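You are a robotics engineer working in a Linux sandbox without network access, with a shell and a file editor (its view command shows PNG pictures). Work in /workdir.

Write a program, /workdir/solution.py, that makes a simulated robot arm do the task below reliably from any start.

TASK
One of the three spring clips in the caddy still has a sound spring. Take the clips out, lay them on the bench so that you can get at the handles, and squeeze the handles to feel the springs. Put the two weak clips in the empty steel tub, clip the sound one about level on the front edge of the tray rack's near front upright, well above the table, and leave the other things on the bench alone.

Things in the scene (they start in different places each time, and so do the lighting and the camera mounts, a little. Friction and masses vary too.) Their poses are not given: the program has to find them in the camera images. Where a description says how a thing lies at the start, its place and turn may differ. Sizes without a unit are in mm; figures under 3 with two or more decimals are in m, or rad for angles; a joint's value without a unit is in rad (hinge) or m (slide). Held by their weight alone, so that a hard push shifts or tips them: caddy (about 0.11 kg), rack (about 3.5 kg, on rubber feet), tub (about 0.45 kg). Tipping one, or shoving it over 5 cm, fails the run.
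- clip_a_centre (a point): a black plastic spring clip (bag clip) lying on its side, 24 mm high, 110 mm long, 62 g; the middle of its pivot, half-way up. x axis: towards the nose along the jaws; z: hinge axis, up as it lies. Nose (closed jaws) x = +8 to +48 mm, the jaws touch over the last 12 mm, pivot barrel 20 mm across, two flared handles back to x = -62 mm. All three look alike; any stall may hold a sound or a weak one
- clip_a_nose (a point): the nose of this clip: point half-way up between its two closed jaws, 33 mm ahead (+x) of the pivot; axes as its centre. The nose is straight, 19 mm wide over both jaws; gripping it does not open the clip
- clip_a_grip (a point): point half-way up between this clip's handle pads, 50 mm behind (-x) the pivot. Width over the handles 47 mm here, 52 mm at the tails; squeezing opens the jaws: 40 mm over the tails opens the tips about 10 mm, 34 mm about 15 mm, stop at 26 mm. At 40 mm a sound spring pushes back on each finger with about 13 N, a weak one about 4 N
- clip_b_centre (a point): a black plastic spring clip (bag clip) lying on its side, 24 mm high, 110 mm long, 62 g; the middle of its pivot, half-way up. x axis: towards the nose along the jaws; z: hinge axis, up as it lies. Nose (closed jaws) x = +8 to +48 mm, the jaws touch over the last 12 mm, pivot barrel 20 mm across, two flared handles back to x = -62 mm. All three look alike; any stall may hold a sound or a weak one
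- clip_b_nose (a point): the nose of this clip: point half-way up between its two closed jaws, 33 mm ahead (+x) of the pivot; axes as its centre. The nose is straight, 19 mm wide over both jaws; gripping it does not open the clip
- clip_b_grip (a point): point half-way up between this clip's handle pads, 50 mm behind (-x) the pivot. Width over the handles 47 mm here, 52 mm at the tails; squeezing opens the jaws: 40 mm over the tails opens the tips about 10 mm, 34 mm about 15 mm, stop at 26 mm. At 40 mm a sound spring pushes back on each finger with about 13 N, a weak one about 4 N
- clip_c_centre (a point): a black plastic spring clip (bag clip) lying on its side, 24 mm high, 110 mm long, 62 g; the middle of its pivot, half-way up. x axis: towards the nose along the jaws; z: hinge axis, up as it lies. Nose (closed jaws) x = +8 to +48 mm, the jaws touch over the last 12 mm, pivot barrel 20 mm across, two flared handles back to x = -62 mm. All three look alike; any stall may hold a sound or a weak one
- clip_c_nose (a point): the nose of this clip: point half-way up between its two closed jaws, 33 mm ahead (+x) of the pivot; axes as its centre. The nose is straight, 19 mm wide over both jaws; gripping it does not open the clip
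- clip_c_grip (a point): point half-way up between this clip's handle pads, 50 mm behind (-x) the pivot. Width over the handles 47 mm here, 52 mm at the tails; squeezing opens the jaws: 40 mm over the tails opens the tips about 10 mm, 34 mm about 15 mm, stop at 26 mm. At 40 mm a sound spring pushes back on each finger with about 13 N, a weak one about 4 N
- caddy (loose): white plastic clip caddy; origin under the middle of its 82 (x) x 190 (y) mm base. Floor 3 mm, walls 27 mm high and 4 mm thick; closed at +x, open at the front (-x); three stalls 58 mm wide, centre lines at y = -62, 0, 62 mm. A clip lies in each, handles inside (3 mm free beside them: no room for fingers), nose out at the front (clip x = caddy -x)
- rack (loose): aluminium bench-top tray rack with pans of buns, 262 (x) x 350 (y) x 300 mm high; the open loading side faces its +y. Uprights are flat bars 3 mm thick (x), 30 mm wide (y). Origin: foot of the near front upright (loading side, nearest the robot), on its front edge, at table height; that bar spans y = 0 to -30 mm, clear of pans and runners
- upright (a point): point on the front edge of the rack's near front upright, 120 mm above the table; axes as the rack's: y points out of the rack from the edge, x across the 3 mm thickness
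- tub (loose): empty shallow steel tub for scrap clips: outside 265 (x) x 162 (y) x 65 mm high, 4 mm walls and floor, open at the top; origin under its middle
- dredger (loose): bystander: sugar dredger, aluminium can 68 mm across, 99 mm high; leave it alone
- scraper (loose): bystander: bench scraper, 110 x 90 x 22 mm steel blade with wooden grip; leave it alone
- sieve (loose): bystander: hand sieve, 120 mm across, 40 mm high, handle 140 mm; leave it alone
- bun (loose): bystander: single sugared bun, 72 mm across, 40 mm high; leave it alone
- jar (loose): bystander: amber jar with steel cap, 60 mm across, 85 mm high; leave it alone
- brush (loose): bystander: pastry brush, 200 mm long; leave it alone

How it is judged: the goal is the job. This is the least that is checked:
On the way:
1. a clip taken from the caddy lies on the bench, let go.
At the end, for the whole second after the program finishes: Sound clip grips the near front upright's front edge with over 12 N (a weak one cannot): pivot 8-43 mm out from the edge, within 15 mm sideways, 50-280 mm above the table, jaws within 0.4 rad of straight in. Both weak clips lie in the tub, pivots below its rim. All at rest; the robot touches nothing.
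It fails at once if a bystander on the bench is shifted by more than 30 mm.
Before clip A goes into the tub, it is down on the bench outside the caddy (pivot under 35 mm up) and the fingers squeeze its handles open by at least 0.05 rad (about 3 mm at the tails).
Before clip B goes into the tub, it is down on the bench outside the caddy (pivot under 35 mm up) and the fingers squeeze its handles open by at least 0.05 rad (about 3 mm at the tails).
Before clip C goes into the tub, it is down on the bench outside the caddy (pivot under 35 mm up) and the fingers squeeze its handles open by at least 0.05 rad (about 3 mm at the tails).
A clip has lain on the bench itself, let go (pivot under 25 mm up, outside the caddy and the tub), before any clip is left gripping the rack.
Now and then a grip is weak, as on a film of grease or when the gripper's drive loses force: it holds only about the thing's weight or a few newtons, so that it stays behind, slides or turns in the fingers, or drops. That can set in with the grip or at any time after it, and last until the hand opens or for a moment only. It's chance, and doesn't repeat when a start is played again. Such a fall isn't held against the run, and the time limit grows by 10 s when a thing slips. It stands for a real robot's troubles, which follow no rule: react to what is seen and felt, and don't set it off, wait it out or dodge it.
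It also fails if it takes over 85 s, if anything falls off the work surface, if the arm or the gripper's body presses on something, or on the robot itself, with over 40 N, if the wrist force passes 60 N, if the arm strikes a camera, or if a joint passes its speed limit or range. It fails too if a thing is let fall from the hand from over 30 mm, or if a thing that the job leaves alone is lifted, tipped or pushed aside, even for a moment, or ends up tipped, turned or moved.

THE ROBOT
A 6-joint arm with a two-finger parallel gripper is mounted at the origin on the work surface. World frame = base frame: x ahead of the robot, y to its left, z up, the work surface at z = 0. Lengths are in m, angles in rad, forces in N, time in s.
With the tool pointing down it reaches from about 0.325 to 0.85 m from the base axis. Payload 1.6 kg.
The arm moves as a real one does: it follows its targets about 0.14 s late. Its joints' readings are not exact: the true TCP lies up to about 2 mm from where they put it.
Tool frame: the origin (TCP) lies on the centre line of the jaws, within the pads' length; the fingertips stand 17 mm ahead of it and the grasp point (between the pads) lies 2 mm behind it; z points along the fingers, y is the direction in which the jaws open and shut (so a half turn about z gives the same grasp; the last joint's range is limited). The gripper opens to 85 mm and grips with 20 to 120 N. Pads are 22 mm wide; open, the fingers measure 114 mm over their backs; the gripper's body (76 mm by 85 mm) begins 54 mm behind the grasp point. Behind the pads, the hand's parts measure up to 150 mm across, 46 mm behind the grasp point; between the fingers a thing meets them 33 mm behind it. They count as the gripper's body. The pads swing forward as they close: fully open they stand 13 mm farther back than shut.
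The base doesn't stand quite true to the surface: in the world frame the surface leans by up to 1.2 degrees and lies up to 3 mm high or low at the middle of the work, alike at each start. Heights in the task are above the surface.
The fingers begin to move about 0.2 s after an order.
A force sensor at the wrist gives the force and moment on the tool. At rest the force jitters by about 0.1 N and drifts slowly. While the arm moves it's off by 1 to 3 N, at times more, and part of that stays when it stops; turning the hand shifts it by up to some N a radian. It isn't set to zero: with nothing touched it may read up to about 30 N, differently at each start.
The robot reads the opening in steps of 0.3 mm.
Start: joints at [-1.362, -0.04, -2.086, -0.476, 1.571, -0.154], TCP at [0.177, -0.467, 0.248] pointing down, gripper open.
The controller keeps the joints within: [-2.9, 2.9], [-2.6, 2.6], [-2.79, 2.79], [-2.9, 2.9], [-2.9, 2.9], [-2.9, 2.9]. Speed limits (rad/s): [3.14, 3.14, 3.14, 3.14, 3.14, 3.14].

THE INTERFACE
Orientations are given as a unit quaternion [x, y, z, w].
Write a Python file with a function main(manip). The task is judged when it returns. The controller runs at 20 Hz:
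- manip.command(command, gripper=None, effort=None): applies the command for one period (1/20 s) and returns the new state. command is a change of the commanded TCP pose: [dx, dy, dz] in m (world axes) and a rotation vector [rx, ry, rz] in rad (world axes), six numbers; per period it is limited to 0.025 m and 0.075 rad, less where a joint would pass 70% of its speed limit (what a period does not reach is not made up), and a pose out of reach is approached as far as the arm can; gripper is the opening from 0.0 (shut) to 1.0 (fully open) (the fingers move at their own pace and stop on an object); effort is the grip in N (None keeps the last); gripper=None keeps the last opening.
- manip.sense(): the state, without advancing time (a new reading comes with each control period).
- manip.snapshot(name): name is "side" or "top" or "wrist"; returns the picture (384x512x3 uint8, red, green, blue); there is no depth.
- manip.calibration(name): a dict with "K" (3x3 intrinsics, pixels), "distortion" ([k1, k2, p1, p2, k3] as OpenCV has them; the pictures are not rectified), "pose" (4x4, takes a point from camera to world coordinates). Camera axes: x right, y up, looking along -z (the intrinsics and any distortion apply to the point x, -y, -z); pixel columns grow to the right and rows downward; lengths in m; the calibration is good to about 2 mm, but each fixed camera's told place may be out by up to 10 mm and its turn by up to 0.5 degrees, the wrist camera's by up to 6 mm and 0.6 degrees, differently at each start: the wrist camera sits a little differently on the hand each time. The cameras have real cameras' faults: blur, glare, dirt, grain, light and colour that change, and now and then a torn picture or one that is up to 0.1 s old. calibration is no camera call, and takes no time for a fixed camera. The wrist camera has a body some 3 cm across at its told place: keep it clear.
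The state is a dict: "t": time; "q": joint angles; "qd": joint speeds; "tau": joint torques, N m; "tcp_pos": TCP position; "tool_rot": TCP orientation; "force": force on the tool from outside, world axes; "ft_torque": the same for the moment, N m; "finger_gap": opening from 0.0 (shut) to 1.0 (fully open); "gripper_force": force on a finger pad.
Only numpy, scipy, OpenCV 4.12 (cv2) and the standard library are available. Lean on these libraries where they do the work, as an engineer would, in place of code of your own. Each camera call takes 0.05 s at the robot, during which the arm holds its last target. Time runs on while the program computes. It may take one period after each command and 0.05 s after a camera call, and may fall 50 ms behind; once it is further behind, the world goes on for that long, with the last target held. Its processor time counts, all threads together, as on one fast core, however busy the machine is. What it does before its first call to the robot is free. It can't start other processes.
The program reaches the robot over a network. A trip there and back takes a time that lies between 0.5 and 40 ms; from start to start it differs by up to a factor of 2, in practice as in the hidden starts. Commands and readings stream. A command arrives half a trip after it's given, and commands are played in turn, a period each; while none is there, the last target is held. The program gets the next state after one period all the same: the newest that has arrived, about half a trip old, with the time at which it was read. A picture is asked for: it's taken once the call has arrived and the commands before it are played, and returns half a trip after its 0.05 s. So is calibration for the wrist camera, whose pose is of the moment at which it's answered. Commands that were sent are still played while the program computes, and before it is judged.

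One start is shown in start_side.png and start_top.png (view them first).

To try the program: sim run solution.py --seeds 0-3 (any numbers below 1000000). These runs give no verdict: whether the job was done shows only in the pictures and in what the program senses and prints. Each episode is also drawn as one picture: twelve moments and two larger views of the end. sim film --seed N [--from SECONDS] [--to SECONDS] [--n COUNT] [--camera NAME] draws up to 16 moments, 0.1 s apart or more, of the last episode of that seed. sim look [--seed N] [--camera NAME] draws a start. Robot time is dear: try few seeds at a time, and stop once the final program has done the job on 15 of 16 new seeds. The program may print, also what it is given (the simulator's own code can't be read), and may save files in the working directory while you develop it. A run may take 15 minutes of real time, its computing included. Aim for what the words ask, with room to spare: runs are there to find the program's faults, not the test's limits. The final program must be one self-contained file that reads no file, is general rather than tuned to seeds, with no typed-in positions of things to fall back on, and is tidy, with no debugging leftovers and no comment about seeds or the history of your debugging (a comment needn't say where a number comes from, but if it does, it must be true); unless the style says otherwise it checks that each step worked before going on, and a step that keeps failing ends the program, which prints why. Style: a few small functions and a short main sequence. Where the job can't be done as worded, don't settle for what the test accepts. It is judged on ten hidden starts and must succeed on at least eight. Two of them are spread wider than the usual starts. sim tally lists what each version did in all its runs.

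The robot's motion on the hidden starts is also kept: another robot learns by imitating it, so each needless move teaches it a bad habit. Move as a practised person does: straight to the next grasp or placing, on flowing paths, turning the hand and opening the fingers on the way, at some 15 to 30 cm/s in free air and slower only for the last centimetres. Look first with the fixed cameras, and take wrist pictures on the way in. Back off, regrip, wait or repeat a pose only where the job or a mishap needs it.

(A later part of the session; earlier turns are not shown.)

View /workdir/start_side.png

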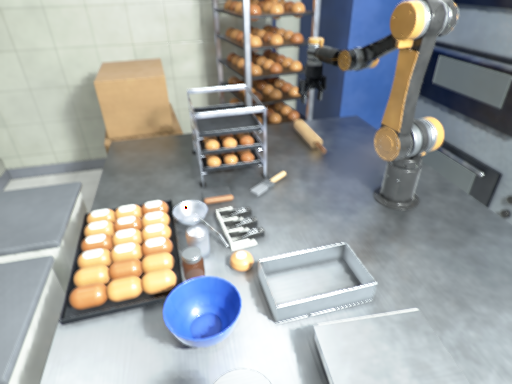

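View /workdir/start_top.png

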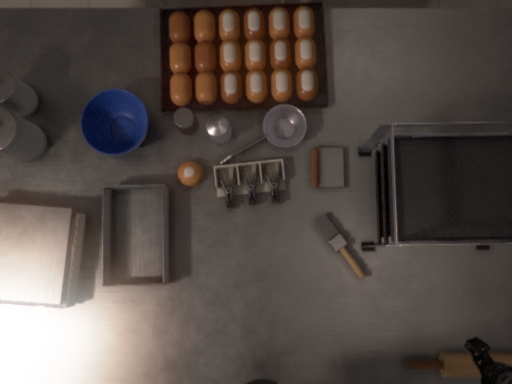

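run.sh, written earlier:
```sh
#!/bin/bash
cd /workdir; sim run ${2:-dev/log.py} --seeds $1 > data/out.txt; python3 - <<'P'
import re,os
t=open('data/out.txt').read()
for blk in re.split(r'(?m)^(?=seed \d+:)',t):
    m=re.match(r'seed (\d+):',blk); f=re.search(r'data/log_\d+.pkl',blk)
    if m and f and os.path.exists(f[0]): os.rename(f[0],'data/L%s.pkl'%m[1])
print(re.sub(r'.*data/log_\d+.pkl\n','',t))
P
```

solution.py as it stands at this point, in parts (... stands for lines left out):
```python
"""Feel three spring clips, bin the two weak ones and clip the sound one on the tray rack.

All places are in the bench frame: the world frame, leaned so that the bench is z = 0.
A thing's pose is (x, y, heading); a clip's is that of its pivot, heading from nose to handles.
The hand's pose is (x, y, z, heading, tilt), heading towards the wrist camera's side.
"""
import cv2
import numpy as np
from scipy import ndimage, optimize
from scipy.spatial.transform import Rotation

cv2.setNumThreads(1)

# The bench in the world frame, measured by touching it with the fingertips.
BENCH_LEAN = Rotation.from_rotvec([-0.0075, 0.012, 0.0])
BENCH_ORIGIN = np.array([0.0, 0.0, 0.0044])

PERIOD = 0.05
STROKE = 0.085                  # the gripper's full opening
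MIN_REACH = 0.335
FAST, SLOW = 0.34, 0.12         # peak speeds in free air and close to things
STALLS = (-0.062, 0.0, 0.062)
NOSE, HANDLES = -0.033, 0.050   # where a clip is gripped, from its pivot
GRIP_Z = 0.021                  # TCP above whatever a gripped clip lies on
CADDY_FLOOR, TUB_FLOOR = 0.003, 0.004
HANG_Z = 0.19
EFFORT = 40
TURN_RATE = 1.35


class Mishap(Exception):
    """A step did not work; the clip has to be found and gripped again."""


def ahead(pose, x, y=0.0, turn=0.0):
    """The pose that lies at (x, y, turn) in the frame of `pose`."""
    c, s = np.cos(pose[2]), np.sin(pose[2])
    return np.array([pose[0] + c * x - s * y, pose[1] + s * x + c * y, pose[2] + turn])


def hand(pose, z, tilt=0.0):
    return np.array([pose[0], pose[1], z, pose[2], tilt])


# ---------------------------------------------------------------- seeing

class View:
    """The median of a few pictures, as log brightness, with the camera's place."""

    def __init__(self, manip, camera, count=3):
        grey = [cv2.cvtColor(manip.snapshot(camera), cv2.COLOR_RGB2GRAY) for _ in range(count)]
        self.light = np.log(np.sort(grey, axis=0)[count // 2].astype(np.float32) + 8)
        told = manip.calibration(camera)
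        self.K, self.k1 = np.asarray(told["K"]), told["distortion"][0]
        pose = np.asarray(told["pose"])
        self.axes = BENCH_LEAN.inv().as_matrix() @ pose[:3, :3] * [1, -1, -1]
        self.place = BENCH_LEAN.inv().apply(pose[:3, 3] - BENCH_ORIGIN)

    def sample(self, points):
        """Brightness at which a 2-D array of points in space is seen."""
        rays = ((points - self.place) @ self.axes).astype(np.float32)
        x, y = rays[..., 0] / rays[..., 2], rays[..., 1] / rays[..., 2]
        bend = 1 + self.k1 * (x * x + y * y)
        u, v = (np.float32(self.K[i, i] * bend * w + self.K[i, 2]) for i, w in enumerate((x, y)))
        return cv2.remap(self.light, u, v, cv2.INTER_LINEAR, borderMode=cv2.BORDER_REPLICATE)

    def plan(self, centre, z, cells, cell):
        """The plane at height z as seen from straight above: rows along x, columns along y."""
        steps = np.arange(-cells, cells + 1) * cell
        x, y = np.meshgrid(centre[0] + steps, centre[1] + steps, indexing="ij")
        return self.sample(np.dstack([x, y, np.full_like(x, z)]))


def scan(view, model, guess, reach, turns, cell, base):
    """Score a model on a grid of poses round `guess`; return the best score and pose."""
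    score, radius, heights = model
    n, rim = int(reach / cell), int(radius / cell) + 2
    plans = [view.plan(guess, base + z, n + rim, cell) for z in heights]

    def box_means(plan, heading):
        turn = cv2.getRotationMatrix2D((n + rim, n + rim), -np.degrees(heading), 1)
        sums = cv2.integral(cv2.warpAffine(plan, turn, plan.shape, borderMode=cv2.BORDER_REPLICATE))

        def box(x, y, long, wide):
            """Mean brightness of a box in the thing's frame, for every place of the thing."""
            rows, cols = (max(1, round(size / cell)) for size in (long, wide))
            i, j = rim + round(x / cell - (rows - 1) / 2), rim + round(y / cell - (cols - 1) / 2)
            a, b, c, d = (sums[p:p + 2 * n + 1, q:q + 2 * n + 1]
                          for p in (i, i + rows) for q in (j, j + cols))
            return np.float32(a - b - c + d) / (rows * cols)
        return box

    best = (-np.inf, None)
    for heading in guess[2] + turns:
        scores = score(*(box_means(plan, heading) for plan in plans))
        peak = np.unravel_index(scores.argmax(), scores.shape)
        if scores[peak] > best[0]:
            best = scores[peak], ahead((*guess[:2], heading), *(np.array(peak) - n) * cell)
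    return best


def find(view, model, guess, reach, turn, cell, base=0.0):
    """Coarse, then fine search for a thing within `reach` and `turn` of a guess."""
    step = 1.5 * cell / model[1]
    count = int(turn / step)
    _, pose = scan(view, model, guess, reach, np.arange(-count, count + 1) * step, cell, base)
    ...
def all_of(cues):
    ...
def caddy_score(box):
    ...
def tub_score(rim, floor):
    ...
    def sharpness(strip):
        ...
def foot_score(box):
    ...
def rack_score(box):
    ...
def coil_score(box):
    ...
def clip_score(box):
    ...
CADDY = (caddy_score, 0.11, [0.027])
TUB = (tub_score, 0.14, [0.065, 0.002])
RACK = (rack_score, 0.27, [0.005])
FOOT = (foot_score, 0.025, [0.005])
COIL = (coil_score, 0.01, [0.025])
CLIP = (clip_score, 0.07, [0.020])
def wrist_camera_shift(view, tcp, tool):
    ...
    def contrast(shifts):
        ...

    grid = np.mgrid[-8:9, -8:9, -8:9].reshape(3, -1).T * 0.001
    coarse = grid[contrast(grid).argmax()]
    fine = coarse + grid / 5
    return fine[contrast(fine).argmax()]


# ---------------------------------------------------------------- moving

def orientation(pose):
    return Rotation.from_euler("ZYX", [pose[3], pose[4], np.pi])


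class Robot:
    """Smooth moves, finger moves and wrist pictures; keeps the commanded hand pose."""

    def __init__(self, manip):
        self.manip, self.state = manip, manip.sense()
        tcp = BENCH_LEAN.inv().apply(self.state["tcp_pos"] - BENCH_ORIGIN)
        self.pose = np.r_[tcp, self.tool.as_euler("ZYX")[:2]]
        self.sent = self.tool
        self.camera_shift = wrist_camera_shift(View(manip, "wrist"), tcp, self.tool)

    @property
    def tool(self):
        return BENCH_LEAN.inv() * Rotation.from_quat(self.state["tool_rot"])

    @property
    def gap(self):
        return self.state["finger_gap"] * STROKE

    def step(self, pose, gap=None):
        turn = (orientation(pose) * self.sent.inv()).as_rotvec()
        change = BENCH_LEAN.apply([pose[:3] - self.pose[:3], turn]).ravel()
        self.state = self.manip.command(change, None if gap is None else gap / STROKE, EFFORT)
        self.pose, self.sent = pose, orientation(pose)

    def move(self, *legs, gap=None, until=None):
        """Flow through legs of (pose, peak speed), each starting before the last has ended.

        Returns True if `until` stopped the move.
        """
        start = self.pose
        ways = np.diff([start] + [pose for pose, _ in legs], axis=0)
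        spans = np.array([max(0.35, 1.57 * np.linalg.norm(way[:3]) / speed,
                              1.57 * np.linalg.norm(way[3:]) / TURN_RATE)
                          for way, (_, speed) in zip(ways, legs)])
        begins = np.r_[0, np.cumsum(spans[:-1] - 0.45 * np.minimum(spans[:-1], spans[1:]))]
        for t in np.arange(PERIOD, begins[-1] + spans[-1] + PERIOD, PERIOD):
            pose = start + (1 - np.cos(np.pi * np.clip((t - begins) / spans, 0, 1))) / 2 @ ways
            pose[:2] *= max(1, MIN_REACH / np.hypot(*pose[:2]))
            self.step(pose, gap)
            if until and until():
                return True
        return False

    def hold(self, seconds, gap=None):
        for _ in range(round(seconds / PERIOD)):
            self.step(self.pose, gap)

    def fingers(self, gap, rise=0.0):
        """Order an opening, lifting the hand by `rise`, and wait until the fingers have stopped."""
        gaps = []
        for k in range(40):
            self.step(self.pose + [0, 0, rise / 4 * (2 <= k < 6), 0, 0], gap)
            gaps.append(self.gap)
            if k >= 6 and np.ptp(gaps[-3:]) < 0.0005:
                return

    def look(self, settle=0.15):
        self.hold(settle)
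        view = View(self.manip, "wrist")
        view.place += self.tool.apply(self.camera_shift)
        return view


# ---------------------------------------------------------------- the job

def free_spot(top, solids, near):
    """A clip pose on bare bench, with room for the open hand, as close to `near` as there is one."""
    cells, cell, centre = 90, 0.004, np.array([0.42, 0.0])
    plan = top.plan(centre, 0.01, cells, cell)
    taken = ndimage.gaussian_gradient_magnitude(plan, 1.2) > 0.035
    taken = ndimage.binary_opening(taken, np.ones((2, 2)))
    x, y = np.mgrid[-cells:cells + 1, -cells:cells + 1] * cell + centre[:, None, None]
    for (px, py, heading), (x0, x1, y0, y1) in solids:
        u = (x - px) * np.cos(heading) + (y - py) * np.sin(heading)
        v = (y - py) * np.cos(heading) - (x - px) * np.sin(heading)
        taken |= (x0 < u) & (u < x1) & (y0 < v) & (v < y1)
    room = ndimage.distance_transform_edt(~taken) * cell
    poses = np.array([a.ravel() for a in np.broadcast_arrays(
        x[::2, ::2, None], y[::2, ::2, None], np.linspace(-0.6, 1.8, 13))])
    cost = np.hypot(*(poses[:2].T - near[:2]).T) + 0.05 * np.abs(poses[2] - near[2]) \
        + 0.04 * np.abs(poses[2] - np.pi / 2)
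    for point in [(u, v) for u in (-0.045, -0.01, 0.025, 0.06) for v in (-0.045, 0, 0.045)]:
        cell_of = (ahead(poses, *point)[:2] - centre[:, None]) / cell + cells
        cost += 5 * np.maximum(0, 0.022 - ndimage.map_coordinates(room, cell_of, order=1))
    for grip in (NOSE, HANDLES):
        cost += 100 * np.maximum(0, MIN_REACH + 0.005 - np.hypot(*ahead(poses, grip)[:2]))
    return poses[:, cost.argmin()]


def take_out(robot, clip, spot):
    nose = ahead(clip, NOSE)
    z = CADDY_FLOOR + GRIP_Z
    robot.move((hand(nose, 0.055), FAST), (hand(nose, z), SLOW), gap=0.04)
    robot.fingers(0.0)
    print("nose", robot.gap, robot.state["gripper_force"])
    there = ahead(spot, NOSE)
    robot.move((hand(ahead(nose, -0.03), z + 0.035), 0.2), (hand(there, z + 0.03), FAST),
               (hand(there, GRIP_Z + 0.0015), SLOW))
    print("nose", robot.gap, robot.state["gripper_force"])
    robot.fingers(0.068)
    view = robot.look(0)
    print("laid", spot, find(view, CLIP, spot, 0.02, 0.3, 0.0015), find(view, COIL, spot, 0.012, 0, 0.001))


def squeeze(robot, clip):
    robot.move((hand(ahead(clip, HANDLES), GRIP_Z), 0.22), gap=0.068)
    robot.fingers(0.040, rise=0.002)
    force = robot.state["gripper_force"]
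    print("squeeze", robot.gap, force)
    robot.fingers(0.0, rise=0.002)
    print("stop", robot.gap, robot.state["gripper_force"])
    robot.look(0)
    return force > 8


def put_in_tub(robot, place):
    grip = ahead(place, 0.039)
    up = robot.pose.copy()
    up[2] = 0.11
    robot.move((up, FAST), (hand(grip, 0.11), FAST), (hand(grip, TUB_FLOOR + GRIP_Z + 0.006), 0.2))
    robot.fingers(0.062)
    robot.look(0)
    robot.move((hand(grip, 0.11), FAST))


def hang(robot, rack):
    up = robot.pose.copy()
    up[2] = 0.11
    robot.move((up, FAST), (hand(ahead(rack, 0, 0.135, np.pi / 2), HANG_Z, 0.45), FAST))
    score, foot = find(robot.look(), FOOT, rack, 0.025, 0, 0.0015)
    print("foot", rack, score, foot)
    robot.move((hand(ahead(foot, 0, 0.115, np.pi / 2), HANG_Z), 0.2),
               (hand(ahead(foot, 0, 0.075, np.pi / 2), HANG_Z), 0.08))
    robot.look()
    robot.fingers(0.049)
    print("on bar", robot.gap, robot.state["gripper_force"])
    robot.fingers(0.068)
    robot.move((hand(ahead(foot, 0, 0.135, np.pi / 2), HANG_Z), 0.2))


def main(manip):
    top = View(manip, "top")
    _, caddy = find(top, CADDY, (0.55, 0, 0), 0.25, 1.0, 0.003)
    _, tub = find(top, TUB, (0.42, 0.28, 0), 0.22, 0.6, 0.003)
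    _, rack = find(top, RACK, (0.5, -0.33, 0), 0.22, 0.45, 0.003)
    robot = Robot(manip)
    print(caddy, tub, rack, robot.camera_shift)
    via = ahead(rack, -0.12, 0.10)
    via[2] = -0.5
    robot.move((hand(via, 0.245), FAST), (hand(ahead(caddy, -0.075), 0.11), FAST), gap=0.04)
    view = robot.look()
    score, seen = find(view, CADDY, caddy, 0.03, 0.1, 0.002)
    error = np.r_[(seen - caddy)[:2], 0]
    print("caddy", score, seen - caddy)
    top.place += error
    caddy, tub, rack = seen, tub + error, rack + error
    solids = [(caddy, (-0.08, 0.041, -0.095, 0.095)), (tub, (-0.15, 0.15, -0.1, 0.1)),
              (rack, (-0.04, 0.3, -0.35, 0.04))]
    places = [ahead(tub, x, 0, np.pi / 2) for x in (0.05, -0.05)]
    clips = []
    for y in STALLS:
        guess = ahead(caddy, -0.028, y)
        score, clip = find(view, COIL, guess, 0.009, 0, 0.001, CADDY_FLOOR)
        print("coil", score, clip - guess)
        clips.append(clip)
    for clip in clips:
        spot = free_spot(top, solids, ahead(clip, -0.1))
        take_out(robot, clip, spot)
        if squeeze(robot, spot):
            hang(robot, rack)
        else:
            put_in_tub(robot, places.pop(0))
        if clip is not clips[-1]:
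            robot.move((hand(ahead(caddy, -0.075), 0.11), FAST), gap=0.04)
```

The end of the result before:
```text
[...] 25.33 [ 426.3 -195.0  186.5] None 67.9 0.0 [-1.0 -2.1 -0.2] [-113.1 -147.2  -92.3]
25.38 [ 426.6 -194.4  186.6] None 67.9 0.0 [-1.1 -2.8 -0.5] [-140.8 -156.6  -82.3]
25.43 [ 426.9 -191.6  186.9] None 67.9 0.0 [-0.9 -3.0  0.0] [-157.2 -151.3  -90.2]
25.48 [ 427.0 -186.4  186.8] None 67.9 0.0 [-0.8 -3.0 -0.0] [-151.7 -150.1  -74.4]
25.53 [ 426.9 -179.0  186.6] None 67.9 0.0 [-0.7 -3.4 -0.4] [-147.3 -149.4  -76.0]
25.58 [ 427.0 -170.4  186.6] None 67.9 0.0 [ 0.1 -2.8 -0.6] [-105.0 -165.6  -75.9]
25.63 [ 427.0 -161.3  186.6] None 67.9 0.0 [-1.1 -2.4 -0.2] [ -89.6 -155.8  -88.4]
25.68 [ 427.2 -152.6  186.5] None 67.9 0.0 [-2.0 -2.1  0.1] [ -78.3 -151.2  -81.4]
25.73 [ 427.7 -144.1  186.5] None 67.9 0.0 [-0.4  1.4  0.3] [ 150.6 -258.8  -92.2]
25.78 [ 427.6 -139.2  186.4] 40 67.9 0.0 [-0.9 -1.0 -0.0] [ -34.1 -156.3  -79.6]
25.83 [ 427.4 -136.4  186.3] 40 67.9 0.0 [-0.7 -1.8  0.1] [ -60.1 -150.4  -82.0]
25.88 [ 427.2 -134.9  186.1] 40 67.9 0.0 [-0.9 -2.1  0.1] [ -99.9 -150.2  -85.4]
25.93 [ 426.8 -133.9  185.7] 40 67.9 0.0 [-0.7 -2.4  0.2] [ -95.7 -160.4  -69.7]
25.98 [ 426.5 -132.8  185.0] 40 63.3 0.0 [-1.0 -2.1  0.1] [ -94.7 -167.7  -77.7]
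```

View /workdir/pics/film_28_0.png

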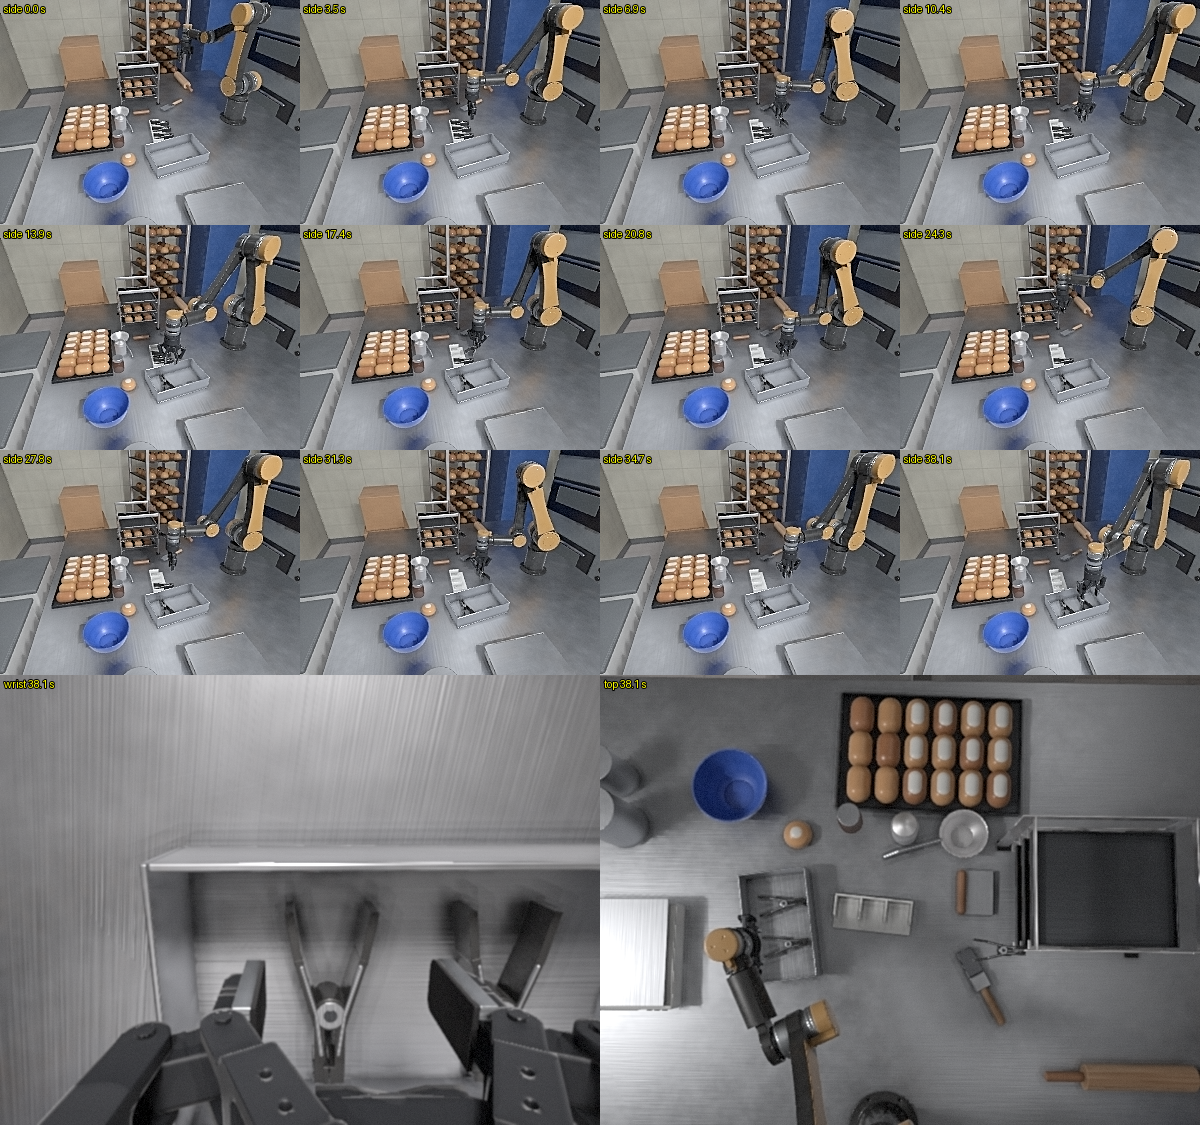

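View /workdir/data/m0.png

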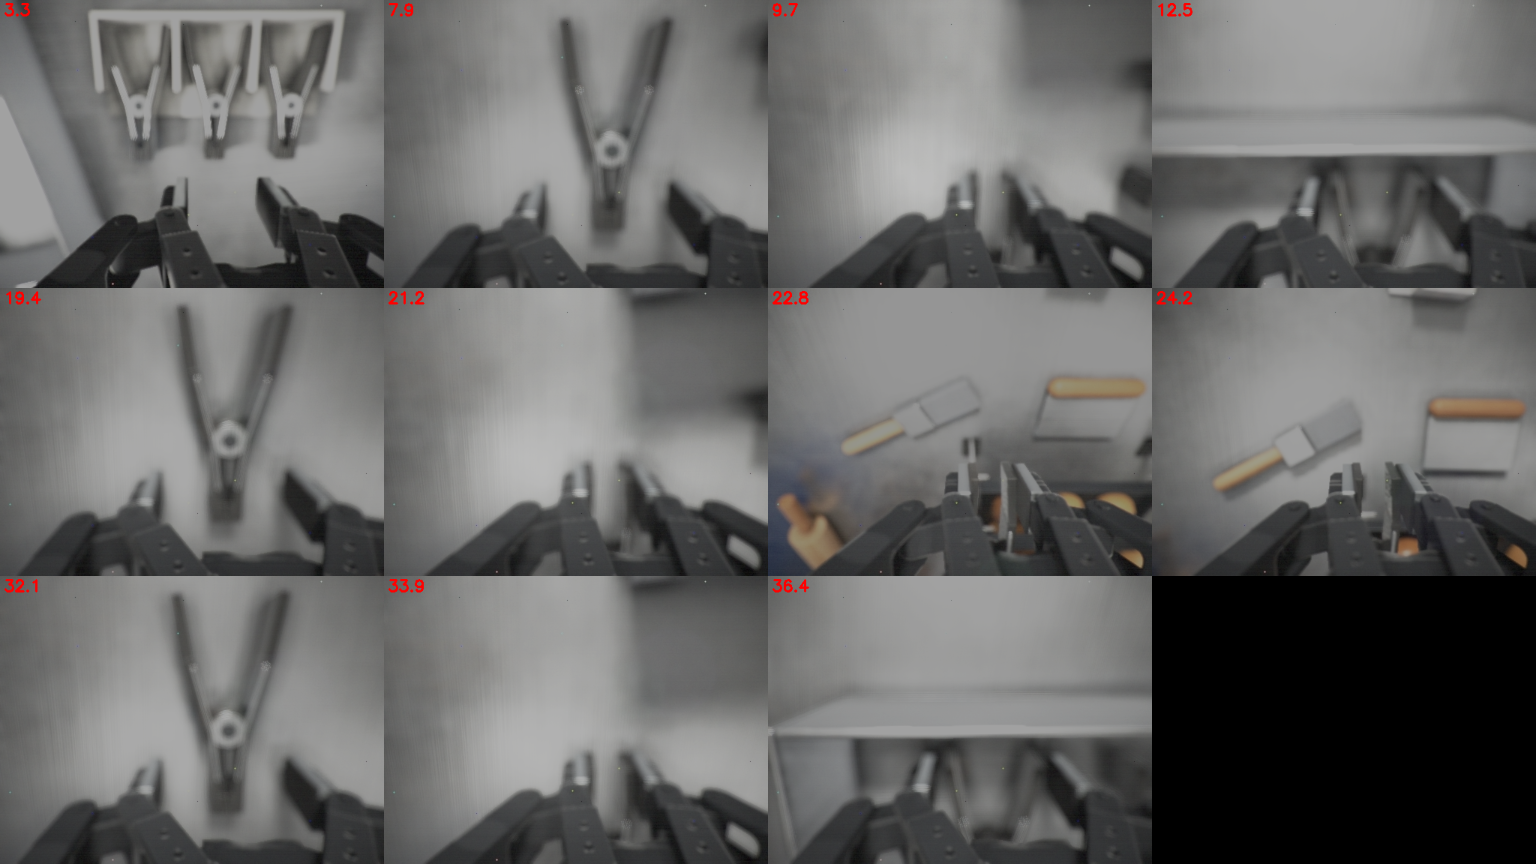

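```bash
cd /workdir; python3 - <<'E'
s=open('solution.py').read()
head='''"""Feel three spring clips, bin the two weak ones and clip the sound one on the tray rack.

All places are in the bench frame: the world frame, leaned so that the bench is z = 0.
A thing's pose is (x, y, heading); a clip's is that of its pivot, heading from nose to handles.
The hand's pose is (x, y, z, heading, tilt), heading towards the wrist camera's side.
"""
import cv2
import numpy as np
from scipy import ndimage
from scipy.spatial.transform import Rotation

cv2.setNumThreads(1)

# The bench in the world frame, measured by touching it with the fingertips.
BENCH_LEAN = Rotation.from_rotvec([-0.0075, 0.012, 0.0])
BENCH_ORIGIN = np.array([0.0, 0.0, 0.0044])

PERIOD = 0.05
STROKE = 0.085                          # the gripper's full opening
MIN_REACH = 0.335
FAST, NEAR, SLOW = 0.36, 0.2, 0.12      # peak speeds: free air, close to things, last centimetres
TURN_RATE = 1.4

STALLS = (-0.062, 0.0, 0.062)
NOSE, HANDLES = -0.033, 0.050           # where a clip is gripped, from its pivot
CADDY_FLOOR, TUB_FLOOR = 0.003, 0.004
GRIP_Z = 0.0215                         # TCP above whatever a gripped clip lies on
TRAVEL_Z, HANG_Z, SEARCH_Z = 0.125, 0.19, 0.25
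NOSE_OPEN, HANDLES_OPEN = 0.040, 0.068  # finger gaps
LIGHT_GRIP, FIRM_GRIP = 25, 38          # the firm one holds a sound spring at its stop
SOUND_FORCE = 6.0                       # between a weak and a sound spring's push at a 40 mm gap
MAX_MISHAPS = 6


class Mishap(Exception):
    """A step did not work; the clip has to be found and gripped again."""


class GiveUp(Exception):
    """The job cannot go on."""


def ahead(pose, x, y=0.0, turn=0.0):
    """The pose that lies at (x, y, turn) in the frame of `pose`."""
    c, s = np.cos(pose[2]), np.sin(pose[2])
    return np.array([pose[0] + c * x - s * y, pose[1] + s * x + c * y, pose[2] + turn])


def within(place, pose, bounds):
    """Whether `place` lies inside the bounds (x0, x1, y0, y1) in the frame of `pose`."""
    x, y, _ = ahead((0, 0, -pose[2]), place[0] - pose[0], place[1] - pose[1], 0 * place[0])
    return (bounds[0] < x) & (x < bounds[1]) & (bounds[2] < y) & (y < bounds[3])


def hand(pose, z, tilt=0.0):
    """The hand pose over `pose`, its heading kept within the last joint's range."""
    bearing = np.arctan2(pose[1], pose[0]) - 0.2
    twist = (pose[2] - bearing + np.pi) % (2 * np.pi) - np.pi
    return np.array([pose[0], pose[1], z, bearing + np.clip(twist, -2.8, 2.8), tilt])


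# ---------------------------------------------------------------- seeing

class View:
    """The median of a few pictures, as log brightness, with the camera's place."""

    def __init__(self, manip, camera):
        grey = [cv2.cvtColor(manip.snapshot(camera), cv2.COLOR_RGB2GRAY) for _ in range(3)]
        self.light = np.log(np.sort(grey, axis=0)[1].astype(np.float32) + 8)
        self.blank = float(np.median(self.light[::4, ::4]))
        told = manip.calibration(camera)
        self.K, self.k1 = np.asarray(told["K"]), told["distortion"][0]
        pose = np.asarray(told["pose"])
        self.axes = BENCH_LEAN.inv().as_matrix() @ pose[:3, :3] * [1, -1, -1]
        self.place = BENCH_LEAN.inv().apply(pose[:3, 3] - BENCH_ORIGIN)

    def pixels(self, points):
        rays = ((points - self.place) @ self.axes).astype(np.float32)
        x, y = rays[..., 0] / rays[..., 2], rays[..., 1] / rays[..., 2]
        bend = 1 + self.k1 * (x * x + y * y)
        return [np.float32(self.K[i, i] * bend * w + self.K[i, 2]) for i, w in enumerate((x, y))]

    def sample(self, points):
        """Brightness at which a 2-D array of points in space is seen."""
        return cv2.remap(self.light, *self.pixels(points), cv2.INTER_LINEAR, borderValue=self.blank)

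    def plan(self, centre, z, cells, cell):
        """The plane at height z as seen from straight above: rows along x, columns along y."""
        steps = np.arange(-cells, cells + 1) * cell
        x, y = np.meshgrid(centre[0] + steps, centre[1] + steps, indexing="ij")
        return self.sample(np.dstack([x, y, np.full_like(x, z)]))

    def hide_nose(self, clip):
        """Paint out a known clip's nose, so that a search for another clip passes it over."""
        corners = [(*ahead(clip, x, y)[:2], 0.015)
                   for x, y in ((0, -0.02), (0, 0.02), (-0.055, 0.02), (-0.055, -0.02))]
        cv2.fillConvexPoly(self.light, np.int32(self.pixels(np.array(corners))).T, self.blank)


'''
mid=s[s.index('def scan'):s.index('# ---------------------------------------------------------------- moving')]
tail='''# ---------------------------------------------------------------- moving

def orientation(pose):
    return Rotation.from_euler("ZYX", [pose[3], pose[4], np.pi])


def leg_time(start, end, speed):
    """How long a leg takes within the peak speed, the turn rate and the last joint's speed."""
    way = end - start
    swing = np.arctan2(end[1], end[0]) - np.arctan2(start[1], start[0])
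    return max(0.35, np.pi / 2 * max(np.linalg.norm(way[:3]) / speed,
                                     np.linalg.norm(way[3:]) / TURN_RATE, abs(way[3] - swing) / 1.8))


class Robot:
    """Smooth moves, finger moves and wrist pictures; keeps the commanded hand pose."""

    def __init__(self, manip):
        self.manip, self.state = manip, manip.sense()
        tcp = BENCH_LEAN.inv().apply(self.state["tcp_pos"] - BENCH_ORIGIN)
        self.pose = np.r_[tcp, self.tool.as_euler("ZYX")[:2]]
        self.sent = self.tool
        self.effort = LIGHT_GRIP
        self.way_out = []               # legs that lead clear of things, before the next move
        self.camera_shift = wrist_camera_shift(View(manip, "wrist"), tcp, self.tool)

    @property
    def tool(self):
        return BENCH_LEAN.inv() * Rotation.from_quat(self.state["tool_rot"])

    @property
    def gap(self):
        return self.state["finger_gap"] * STROKE

    @property
    def pad_force(self):
        return self.state["gripper_force"]

    def step(self, pose, gap=None):
        turn = (orientation(pose) * self.sent.inv()).as_rotvec()
        change = BENCH_LEAN.apply([pose[:3] - self.pose[:3], turn]).ravel()
        self.state = self.manip.command(change, None if gap is None else gap / STROKE, self.effort)
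        self.pose, self.sent = pose, orientation(pose)

    def move(self, *legs, gap=None, carrying=False, max_force=np.inf):
        """Flow through legs of (pose, peak speed), each starting before the last has ended.

        `gap` is ordered once the first leg is over. A carried clip that shifts in the fingers,
        or a force beyond `max_force`, stops the move with a Mishap.
        """
        legs, self.way_out = self.way_out + list(legs), []
        poses = np.array([self.pose] + [pose for pose, _ in legs])
        spans = np.array([leg_time(start, *leg) for start, leg in zip(poses, legs)])
        begins = np.r_[0, np.cumsum(spans[:-1] - 0.42 * np.minimum(spans[:-1], spans[1:]))]
        held, rest, pushed = self.gap, self.state["force"], 0
        for t in np.arange(PERIOD, begins[-1] + spans[-1] + PERIOD, PERIOD):
            shares = (1 - np.cos(np.pi * np.clip((t - begins) / spans, 0, 1))) / 2
            pose = poses[0] + shares @ np.diff(poses, axis=0)
            pose[:2] *= max(1, MIN_REACH / np.hypot(*pose[:2]))
            self.step(pose, gap if t > spans[0] - 0.1 else None)
            if carrying and abs(self.gap - held) > 0.004:
                raise Mishap("the clip slipped in the fingers")
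            pushed = pushed + 1 if np.linalg.norm(self.state["force"] - rest) > max_force else 0
            if pushed > 1:
                self.step(self.pose - 0.02 * (self.pose - poses[0]))
                raise Mishap("the hand met something in its way")

    def rise(self, z):
        """The leg that goes straight up to height z."""
        return np.r_[self.pose[:2], z, self.pose[3:]], FAST

    def fingers(self, gap, rise=0.0):
        """Order an opening and wait until the fingers stop; `rise` makes up for the pads' swing."""
        gaps = []
        for k in range(40):
            self.step(self.pose + [0, 0, rise / 3 * (1 <= k < 4), 0, 0], gap)
            gaps.append(self.gap)
            if k >= 7 and np.ptp(gaps[-3:]) < 0.0005:
                return

    def look(self, settle=3):
        for _ in range(settle):
            self.step(self.pose)
        view = View(self.manip, "wrist")
        view.place += self.tool.apply(self.camera_shift)
        return view


# ---------------------------------------------------------------- the bench

class Bench:
    """Where the caddy, the tub and the rack are, and where there is room to lay a clip."""
    CELLS, CELL, CENTRE = 110, 0.004, np.array([0.45, 0.0])

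    def __init__(self, manip):
        for _ in range(3):
            self.top = View(manip, "top")
            scores, poses = zip(find(self.top, CADDY, (0.55, 0, 0), 0.25, 1.0, 0.003),
                                find(self.top, TUB, (0.42, 0.28, 0), 0.22, 0.6, 0.003),
                                find(self.top, RACK, (0.5, -0.33, 0), 0.22, 0.45, 0.003))
            if min(scores) > 0.25:
                break
        else:
            raise GiveUp("the top camera does not show the caddy, the tub and the rack")
        self.caddy, self.tub, self.rack = poses
        self.keep_out = []              # (pose, bounds) of clips left lying or hanging
        self.binned = []                # the clips in the tub

    def align(self, caddy):
        """Take the top camera's error from where the wrist camera sees the caddy."""
        error = np.r_[(caddy - self.caddy)[:2], 0]
        self.top.place += error
        self.tub, self.rack = self.tub + error, self.rack + error

    def crowding(self, poses):
        """How far the open hand, working along clips at `poses` (3 x n), comes too near to things."""
        plan = self.top.plan(self.CENTRE, 0.01, self.CELLS, self.CELL)
        taken = ndimage.binary_opening(ndimage.gaussian_gradient_magnitude(plan, 1.2) > 0.035)
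        places = (np.indices(plan.shape) - self.CELLS) * self.CELL + self.CENTRE[:, None, None]
        for pose, bounds in [(self.caddy, (-0.08, 0.045, -0.1, 0.1)),
                             (self.tub, (-0.15, 0.15, -0.1, 0.1)),
                             (self.rack, (-0.04, 0.3, -0.35, 0.04))] + self.keep_out:
            taken |= within(places, pose, bounds)
        room = ndimage.distance_transform_edt(~taken) * self.CELL
        total = 0
        for point in [(x, y) for x in (-0.045, -0.01, 0.025, 0.06) for y in (-0.045, 0, 0.045)]:
            cells = (ahead(poses, *point)[:2] - self.CENTRE[:, None]) / self.CELL + self.CELLS
            total += np.maximum(0, 0.022 - ndimage.map_coordinates(room, cells, order=1))
        for grip in (NOSE, HANDLES):
            total += 20 * np.maximum(0, MIN_REACH + 0.005 - np.hypot(*ahead(poses, grip)[:2]))
        return total

    def free_spot(self, clip):
        """A clear place just ahead of `clip`, turned on the way to how the tub and rack want it."""
        poses = np.mgrid[0.2:0.62:0.008, -0.28:0.28:0.008, -0.6:1.9:0.2].reshape(3, -1)
        detour = np.hypot(*(poses[:2].T - ahead(clip, -0.1)[:2]).T) \\
            + 0.05 * np.abs(poses[2] - clip[2]) + 0.04 * np.abs(poses[2] - np.pi / 2)
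        return poses[:, (detour + 5 * self.crowding(poses)).argmin()]

    def tub_place(self):
        """Across the tub, in the half that is farther from the clips already in it."""
        places = [ahead(self.tub, x, -0.011, np.pi / 2) for x in (0.048, -0.048)]
        return max(places, key=lambda p: sum(np.hypot(*(p - c)[:2]) for c in self.binned))


# ---------------------------------------------------------------- the job

def round_the_rack(robot, bench):
    """Lead the first move past the rack's near corner, at the starting height."""
    start, goal = robot.pose, hand(ahead(bench.caddy, -0.07), robot.pose[2])
    way, corner = goal - start, bench.rack[:2]
    via = start + way * np.clip((corner - start[:2]) @ way[:2] / (way[:2] @ way[:2]), 0.3, 0.75)
    away = via[:2] - corner
    via[:2] = corner + away * max(1, 0.15 / np.linalg.norm(away))
    robot.way_out = [(via, FAST)]


def survey_caddy(robot, bench, stalls):
    """Look down on the caddy; return its pose and the poses of the clips in `stalls`."""
    robot.move((hand(ahead(bench.caddy, -0.065, np.mean(stalls)), TRAVEL_Z), FAST), gap=NOSE_OPEN)
    for _ in range(3):
        view = robot.look()
        score, caddy = find(view, CADDY, bench.caddy, 0.04, 0.25, 0.002)
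        if score > 0.12:
            coils = [find(view, COIL, ahead(caddy, -0.028, y), 0.008, 0, 0.001, CADDY_FLOOR)
                     for y in stalls]
            return caddy, [clip if seen > 0.08 else ahead(caddy, -0.028, y)
                           for y, (seen, clip) in zip(stalls, coils)]
    raise GiveUp("the wrist camera does not show the caddy")


def lay_out(robot, clip, spot):
    """Draw a clip out by its nose and lay it at `spot`; return where it is seen to lie."""
    nose, there, z = ahead(clip, NOSE), ahead(spot, NOSE), CADDY_FLOOR + GRIP_Z
    robot.effort = LIGHT_GRIP
    above = [(hand(nose, TRAVEL_Z), FAST)] if robot.way_out else []
    robot.move(*above, (hand(nose, 0.06), FAST), (hand(nose, z), SLOW), gap=NOSE_OPEN)
    robot.fingers(0.0)
    if not 0.014 < robot.gap < 0.022 or robot.pad_force < LIGHT_GRIP / 2:
        raise Mishap("no firm grip on the nose")
    robot.move((hand(ahead(nose, -0.06), z + 0.03), NEAR), (hand(there, z + 0.03), FAST),
               (hand(there, GRIP_Z + 0.001), SLOW), carrying=True)
    robot.fingers(HANDLES_OPEN)
    score, clip = find(robot.look(0), CLIP, spot, 0.015, 0.15, 0.0015)
    if score < 0.15 or np.hypot(*(clip - spot)[:2]) > 0.012:
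        raise Mishap("the clip does not lie where it was put")
    return clip


def feel_spring(robot, clip):
    """Squeeze the handles of a clip on the bench; return whether its spring is sound."""
    grip = ahead(clip, HANDLES)
    above = [(hand(grip, max(robot.pose[2], TRAVEL_Z * bool(robot.way_out))), FAST)]
    from_above = robot.way_out or robot.pose[2] > 0.04
    robot.move(*above if from_above else [], (hand(grip, GRIP_Z), NEAR), gap=HANDLES_OPEN)
    robot.effort = FIRM_GRIP
    robot.fingers(0.040, rise=0.002)
    if abs(robot.gap - 0.040) > 0.002 or robot.pad_force < 0.7:
        raise Mishap("the handles were not squeezed")
    print(f"the spring pushes back with {robot.pad_force:.1f} N")
    return robot.pad_force > SOUND_FORCE


def grip_handles(robot, effort):
    """Squeeze on to the stop, where the handles lie flat against the pads."""
    robot.effort = effort
    robot.fingers(0.0, rise=0.003)
    if not 0.020 < robot.gap < 0.030 or robot.pad_force < effort / 2:
        raise Mishap("no firm grip on the handles")


def put_in_tub(robot, place):
    grip = ahead(place, HANDLES)
    grip_handles(robot, LIGHT_GRIP)
    robot.move(robot.rise(TRAVEL_Z), (hand(grip, TRAVEL_Z), FAST),
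               (hand(grip, TUB_FLOOR + GRIP_Z + 0.004), NEAR), carrying=True, max_force=15)
    robot.fingers(0.062)
    robot.way_out = [robot.rise(TRAVEL_Z)]


def hang(robot, rack):
    """Carry the open clip to the upright, nose up so that the camera sees the foot, and let it bite."""
    def facing(upright, out, z=HANG_Z, tilt=0.0):
        return hand(ahead(upright, 0, out, np.pi / 2), z, tilt)

    grip_handles(robot, FIRM_GRIP)
    robot.move(robot.rise(0.1), (facing(rack, 0.128, tilt=0.5), FAST), carrying=True)
    score, foot = find(robot.look(), FOOT, rack, 0.016, 0, 0.0015)
    upright = foot if score > 0.12 else rack
    robot.move((facing(upright, 0.115), NEAR), (facing(upright, 0.074), 0.08),
               carrying=True, max_force=8)
    robot.fingers(0.049)                # the handles stop short of this only if the bar is in the jaws
    if robot.pad_force > 3.5:
        robot.fingers(0.0)
        raise Mishap("the jaws did not close on the upright")
    robot.fingers(HANDLES_OPEN)
    robot.way_out = [(facing(upright, 0.125, HANG_Z + 0.015), NEAR)]


def let_go(robot, bench):
    """After a mishap, free the hand: a clip that is still held up in the air is laid down first."""
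    here = robot.pose[[0, 1, 3]]
    if within(here, bench.rack, (-0.05, 0.05, 0, 0.12)) and robot.pose[2] > TRAVEL_Z:
        robot.move((hand(ahead(here, 0.05), robot.pose[2]), NEAR))
    robot.fingers(None)
    if robot.gap > 0.012 and robot.pose[2] > 0.035:
        if within(here, bench.tub, (-0.09, 0.09, -0.05, 0.05)):
            legs = [(hand(here, TUB_FLOOR + GRIP_Z + 0.004), SLOW)]
        elif robot.gap < 0.020:         # held by the nose, just above the bench
            legs = [(hand(here, CADDY_FLOOR + GRIP_Z), SLOW)]
        else:                           # a slanting descent lays a drooping clip flat
            grip = ahead(bench.free_spot(ahead(here, 0.05)), HANDLES)
            legs = [robot.rise(max(robot.pose[2], 0.14)), (hand(ahead(grip, -0.05), 0.14), FAST),
                    (hand(grip, GRIP_Z + 0.003), SLOW)]
        with contextlib.suppress(Mishap):
            robot.move(*legs, carrying=False, max_force=15)
    robot.fingers(max(robot.gap, 0.020) + 0.02 if robot.gap < 0.02 else HANDLES_OPEN)


def find_clip(robot, guess, others):
    """Look for a lost clip from high up, then from close by; return its pose."""
    for x, y in ((0, 0), (-0.1, 0), (0.1, 0)):
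        middle = ahead(guess, x, y)
        robot.move(robot.rise(max(robot.pose[2], TRAVEL_Z)),
                   (hand(ahead(middle, -0.04), SEARCH_Z), FAST), gap=STROKE)
        view = robot.look()
        view.light[228:] = view.blank   # the fingers
        for other in others:
            view.hide_nose(other)
        score, clip = find(view, CLIP, middle, 0.16, np.pi, 0.0025)
        print("wide", score, clip)
        if score > 0.1:
            robot.move((hand(ahead(clip, -0.025), TRAVEL_Z), FAST))
            score, clip = find(robot.look(), CLIP, clip, 0.012, 0.2, 0.0015)
            print("close", score, clip)
            if score > 0.1:
                return clip
    raise GiveUp("a clip was lost and cannot be found")


def do_job(robot, bench):
    round_the_rack(robot, bench)
    stalls = list(STALLS)
    caddy, stalled = survey_caddy(robot, bench, stalls)
    bench.align(caddy)
    bench.caddy = caddy
    clip, parked, mishaps, moved = None, None, 0, False
    while clip is not None or stalls or parked is not None:
        if clip is None and stalls:
            if moved:
                bench.caddy, stalled = survey_caddy(robot, bench, stalls)
                moved = False
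            stalls.pop(0)
            clip = stalled.pop(0)
        elif clip is None:
            clip, parked = parked, None
            bench.keep_out.clear()
        offset = NOSE
        try:
            if bench.crowding(clip[:, None])[0] > 0.04:
                clip = lay_out(robot, clip, bench.free_spot(clip))
            offset = HANDLES
            if not feel_spring(robot, clip):
                place = bench.tub_place()
                put_in_tub(robot, place)
                bench.binned.append(place)
            elif any(within(ahead(c, NOSE), bench.rack, (-0.2, 0.2, 0, 0.2)) for c in stalled):
                robot.fingers(HANDLES_OPEN)
                robot.way_out = [robot.rise(TRAVEL_Z)]
                parked = clip
                bench.keep_out.append((clip, (-0.05, 0.065, -0.027, 0.027)))
            else:
                hang(robot, bench.rack)
                bench.keep_out.append((bench.rack, (-0.07, 0.07, 0, 0.135)))
            clip = None
        except Mishap as mishap:
            print("mishap:", mishap, robot.state["t"])
            mishaps, moved = mishaps + 1, True
            if mishaps > MAX_MISHAPS:
                raise GiveUp(f"too many mishaps, the last: {mishap}")
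            lost_at = robot.pose[[0, 1, 3]]
            let_go(robot, bench)
            others = stalled + bench.binned + ([] if parked is None else [parked])
            clip = find_clip(robot, ahead(robot.pose[[0, 1, 3]], -offset), others)
            if within(clip, bench.tub, (-0.125, 0.125, -0.075, 0.075)):
                bench.binned.append(clip)
                clip = None
    robot.move()


def main(manip):
    try:
        bench = Bench(manip)
        do_job(Robot(manip), bench)
    except GiveUp as reason:
        print("giving up:", reason)
'''
s=head.replace("import cv2\n","import contextlib\n\nimport cv2\n")+mid+tail
open('solution.py','w').write(s)
t=open('dev/log.py').read()
t=t.replace("class W:","""_find=solution.find
def find(v,m,g,*a):
    r=_find(v,m,g,*a); print(' ',m[0].__name__[:5],'%.2f'%r[0],r[1],'d',np.round((r[1]-g)*1000,1)); return r
solution.find=find
_f=solution.Robot.fingers
def fingers(s,*a,**k):
    _f(s,*a,**k); e=solution.BENCH_LEAN.inv().apply(s.state['tcp_pos']-solution.BENCH_ORIGIN)-s.pose[:3]; r=(s.tool*s.sent.inv()).magnitude()
    if np.abs(e).max()>.002 or r>.008: print('  OFF',s.state['t'],e,r)
    if a[0]==.049: print('  bar',s.gap,s.pad_force)
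solution.Robot.fingers=fingers
class W:""")
open('dev/log.py','w').write(t)
E
dev/run.sh 2-5
```

```text
seed 2: ran (33.62 s, 0.51 s of it while the program computed)
  peaks (forces smoothed over 0.04 s; joint_speed as a share of its limit): {'wrist_N': 17.18, 'joint_speed': 0.63}
  printed:
      caddy 0.67 [0.5372 0.015  0.2727] d [-12.8  15.  272.7]
      tub_s 0.52 [ 0.358   0.2598 -0.1929] d [ -62.   -20.2 -192.9]
      rack_ 0.58 [ 0.4628 -0.3948 -0.05  ] d [-37.2 -64.8 -50. ]
      caddy 0.51 [0.5308 0.0132 0.2727] d [-6.4 -1.8  0. ]
      coil_ 0.45 [ 0.521  -0.0543  0.2727] d [ 0.4 -0.2  0. ]
      coil_ 0.47 [0.5047 0.0052 0.2727] d [ 0.8 -0.5  0. ]
      coil_ 0.40 [0.4875 0.0641 0.2727] d [ 0.4 -1.3  0. ]
      clip_ 0.40 [ 0.3764 -0.1049  0.3679] d [  0.4  -0.9 -32.1]
    the spring pushes back with 10.7 N
      foot_ 0.22 [ 0.4572 -0.3901 -0.05  ] d [0.8 6.5 0. ]
      bar 0.048856088992974236 0.25530284590786323
      OFF 15.1333 [0.0015 0.0004 0.002 ] 0.007661581022762919
      clip_ 0.41 [ 0.3591 -0.028   1.6107] d [-0.9 -4.  10.7]
    the spring pushes back with 2.7 N
      clip_ 0.40 [ 0.3586 -0.0115  1.6214] d [-1.4 -3.5 21.4]
    the spring pushes back with 2.7 N
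      OFF 31.8583 [ 0.0011 -0.0001 -0.004 ] 0.0042484752998098825
    end 32.3083
seed 3: stopped at 23.23 s: the force at the wrist passed 60 N (23.23 s, 0.49 s of it while the program computed)
  peaks (forces smoothed over 0.04 s; joint_speed as a share of its limit): {'wrist_N': 65.23, 'joint_speed': 0.65}
  printed:
      caddy 0.54 [ 0.4941 -0.0531  0.0409] d [-55.9 -53.1  40.9]
      tub_s 0.56 [0.4399 0.3553 0.075 ] d [19.9 75.3 75. ]
      rack_ 0.56 [ 0.4476 -0.1962 -0.0556] d [-52.4 133.8 -55.6]
      caddy 0.56 [ 0.4958 -0.045   0.0409] d [1.7 8.1 0. ]
      coil_ 0.42 [ 0.471  -0.1087  0.0409] d [ 0.7 -0.6  0. ]
      coil_ 0.41 [ 0.4689 -0.0484  0.0409] d [ 1.1 -2.3  0. ]
      coil_ 0.49 [0.465  0.0131 0.0409] d [-0.2 -2.7  0. ]
      clip_ 0.50 [ 0.3447 -0.116   1.6321] d [ 0.7 -4.  32.1]
    the spring pushes back with 2.5 N
      OFF 12.7333 [ 0.0007  0.0005 -0.0038] 0.0049388601785919015
      OFF 16.0333 [ 0.0009 -0.0008 -0.0041] 0.004563665517659755
      OFF 18.8333 [ 0.0012 -0.0004 -0.0041] 0.00425459565780612
      clip_ 0.46 [ 0.3277 -0.106   1.4107] d [-0.3 -2.  10.7]
      OFF 20.225 [ 0.0025 -0.0004 -0.0032] 0.006248995388080483
    the spring pushes back with 11.0 N
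      OFF 20.775 [ 0.0011 -0.0013 -0.0041] 0.002075316061273933
seed 4: ran (33.57 s, 0.48 s of it while the program computed)
  peaks (forces smoothed over 0.04 s; joint_speed as a share of its limit): {'wrist_N': 9.55, 'joint_speed': 0.6}
  printed:
      caddy 0.64 [0.5181 0.1436 0.5727] d [-31.9 143.6 572.7]
      tub_s 0.55 [0.5339 0.3593 0.0964] d [113.9  79.3  96.4]
      rack_ 0.58 [ 0.6169 -0.2755 -0.0889] d [116.9  54.5 -88.9]
      caddy 0.70 [0.5247 0.1433 0.5818] d [ 6.7 -0.3  9.1]
      coil_ 0.47 [0.5357 0.0763 0.5818] d [0.3 0.2 0. ]
      coil_ 0.49 [0.5024 0.1275 0.5818] d [ 1.1 -0.5  0. ]
      coil_ 0.50 [0.4679 0.1794 0.5818] d [ 0.6 -0.4  0. ]
      clip_ 0.39 [ 0.408  -0.016   0.5464] d [  0.    0.  -53.6]
    the spring pushes back with 2.5 N
      clip_ 0.39 [0.3704 0.0473 0.6214] d [ 2.4 -0.7 21.4]
      OFF 17.4667 [ 0.0018 -0.      0.0018] 0.008139901284855037
    the spring pushes back with 10.7 N
      foot_ 0.31 [ 0.6297 -0.2744 -0.0889] d [6.2 1.5 0. ]
      bar 0.048856088992974236 0.3839325351873413
      clip_ 0.51 [0.3431 0.1019 1.6429] d [-0.9 -2.1 42.9]
    the spring pushes back with 2.6 N
    end 32.2667
seed 5: ran (37.34 s, 0.48 s of it while the program computed)
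  peaks (forces smoothed over 0.04 s; joint_speed as a share of its limit): {'wrist_N': 36.44, 'joint_speed': 0.64}
  printed:
      caddy 0.62 [ 0.4962 -0.0715 -0.3273] d [ -53.8  -71.5 -327.3]
      tub_s 0.51 [0.4855 0.2098 0.1179] d [ 65.5 -70.2 117.9]
      rack_ 0.63 [ 0.5436 -0.4035 -0.0444] d [ 43.6 -73.5 -44.4]
      caddy 0.62 [ 0.4985 -0.073  -0.3182] d [ 2.3 -1.5  9.1]
      coil_ 0.56 [ 0.4514 -0.1231 -0.3182] d [-1.1 -0.   0. ]
      coil_ 0.58 [ 0.4722 -0.0654 -0.3182] d [ 0.3 -1.2  0. ]
      coil_ 0.53 [ 0.4913 -0.0064 -0.3182] d [ 0.  -1.1  0. ]
      clip_ 0.51 [ 0.334  -0.0481  1.4321] d [-2.  -0.1 32.1]
      OFF 8.8417 [ 0.0023 -0.0001  0.0022] 0.006715127804360489
    the spring pushes back with 10.8 N
      foot_ 0.31 [ 0.5482 -0.3981 -0.0444] d [2.3 6.9 0. ]
      bar 0.048856088992974236 0.15208737015200313
      clip_ 0.47 [ 0.3411 -0.0234  1.4321] d [-2.9  0.6 32.1]
    the spring pushes back with 2.6 N
      OFF 24.6333 [ 0.0017 -0.0004 -0.0068] 0.0033675684358570835
      OFF 28.1833 [ 0.0012 -0.0001 -0.0072] 0.0045521299276827226
      OFF 31.3833 [ 0.0014 -0.0002 -0.0071] 0.0048415598273048805
      clip_ 0.40 [ 0.3404 -0.0183  1.3893] d [ -3.6   5.7 -10.7]
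      OFF 32.8333 [ 0.0021 -0.0001 -0.0069] 0.0060011580882150944
    the spring pushes back with 2.6 N
      OFF 33.2833 [ 0.0017 -0.0009 -0.0073] 0.0055541535546463
      OFF 35.5833 [ 0.0019 -0.0004 -0.0118] 0.004309961927717165
    end 36.0333
seed 2 drawn, picture: /workdir/pics/film_32_2.png
seed 3 drawn, picture: /workdir/pics/film_32_3.png
seed 4 drawn, picture: /workdir/pics/film_32_4.png
seed 5 drawn, picture: /workdir/pics/film_32_5.png
4 run
```

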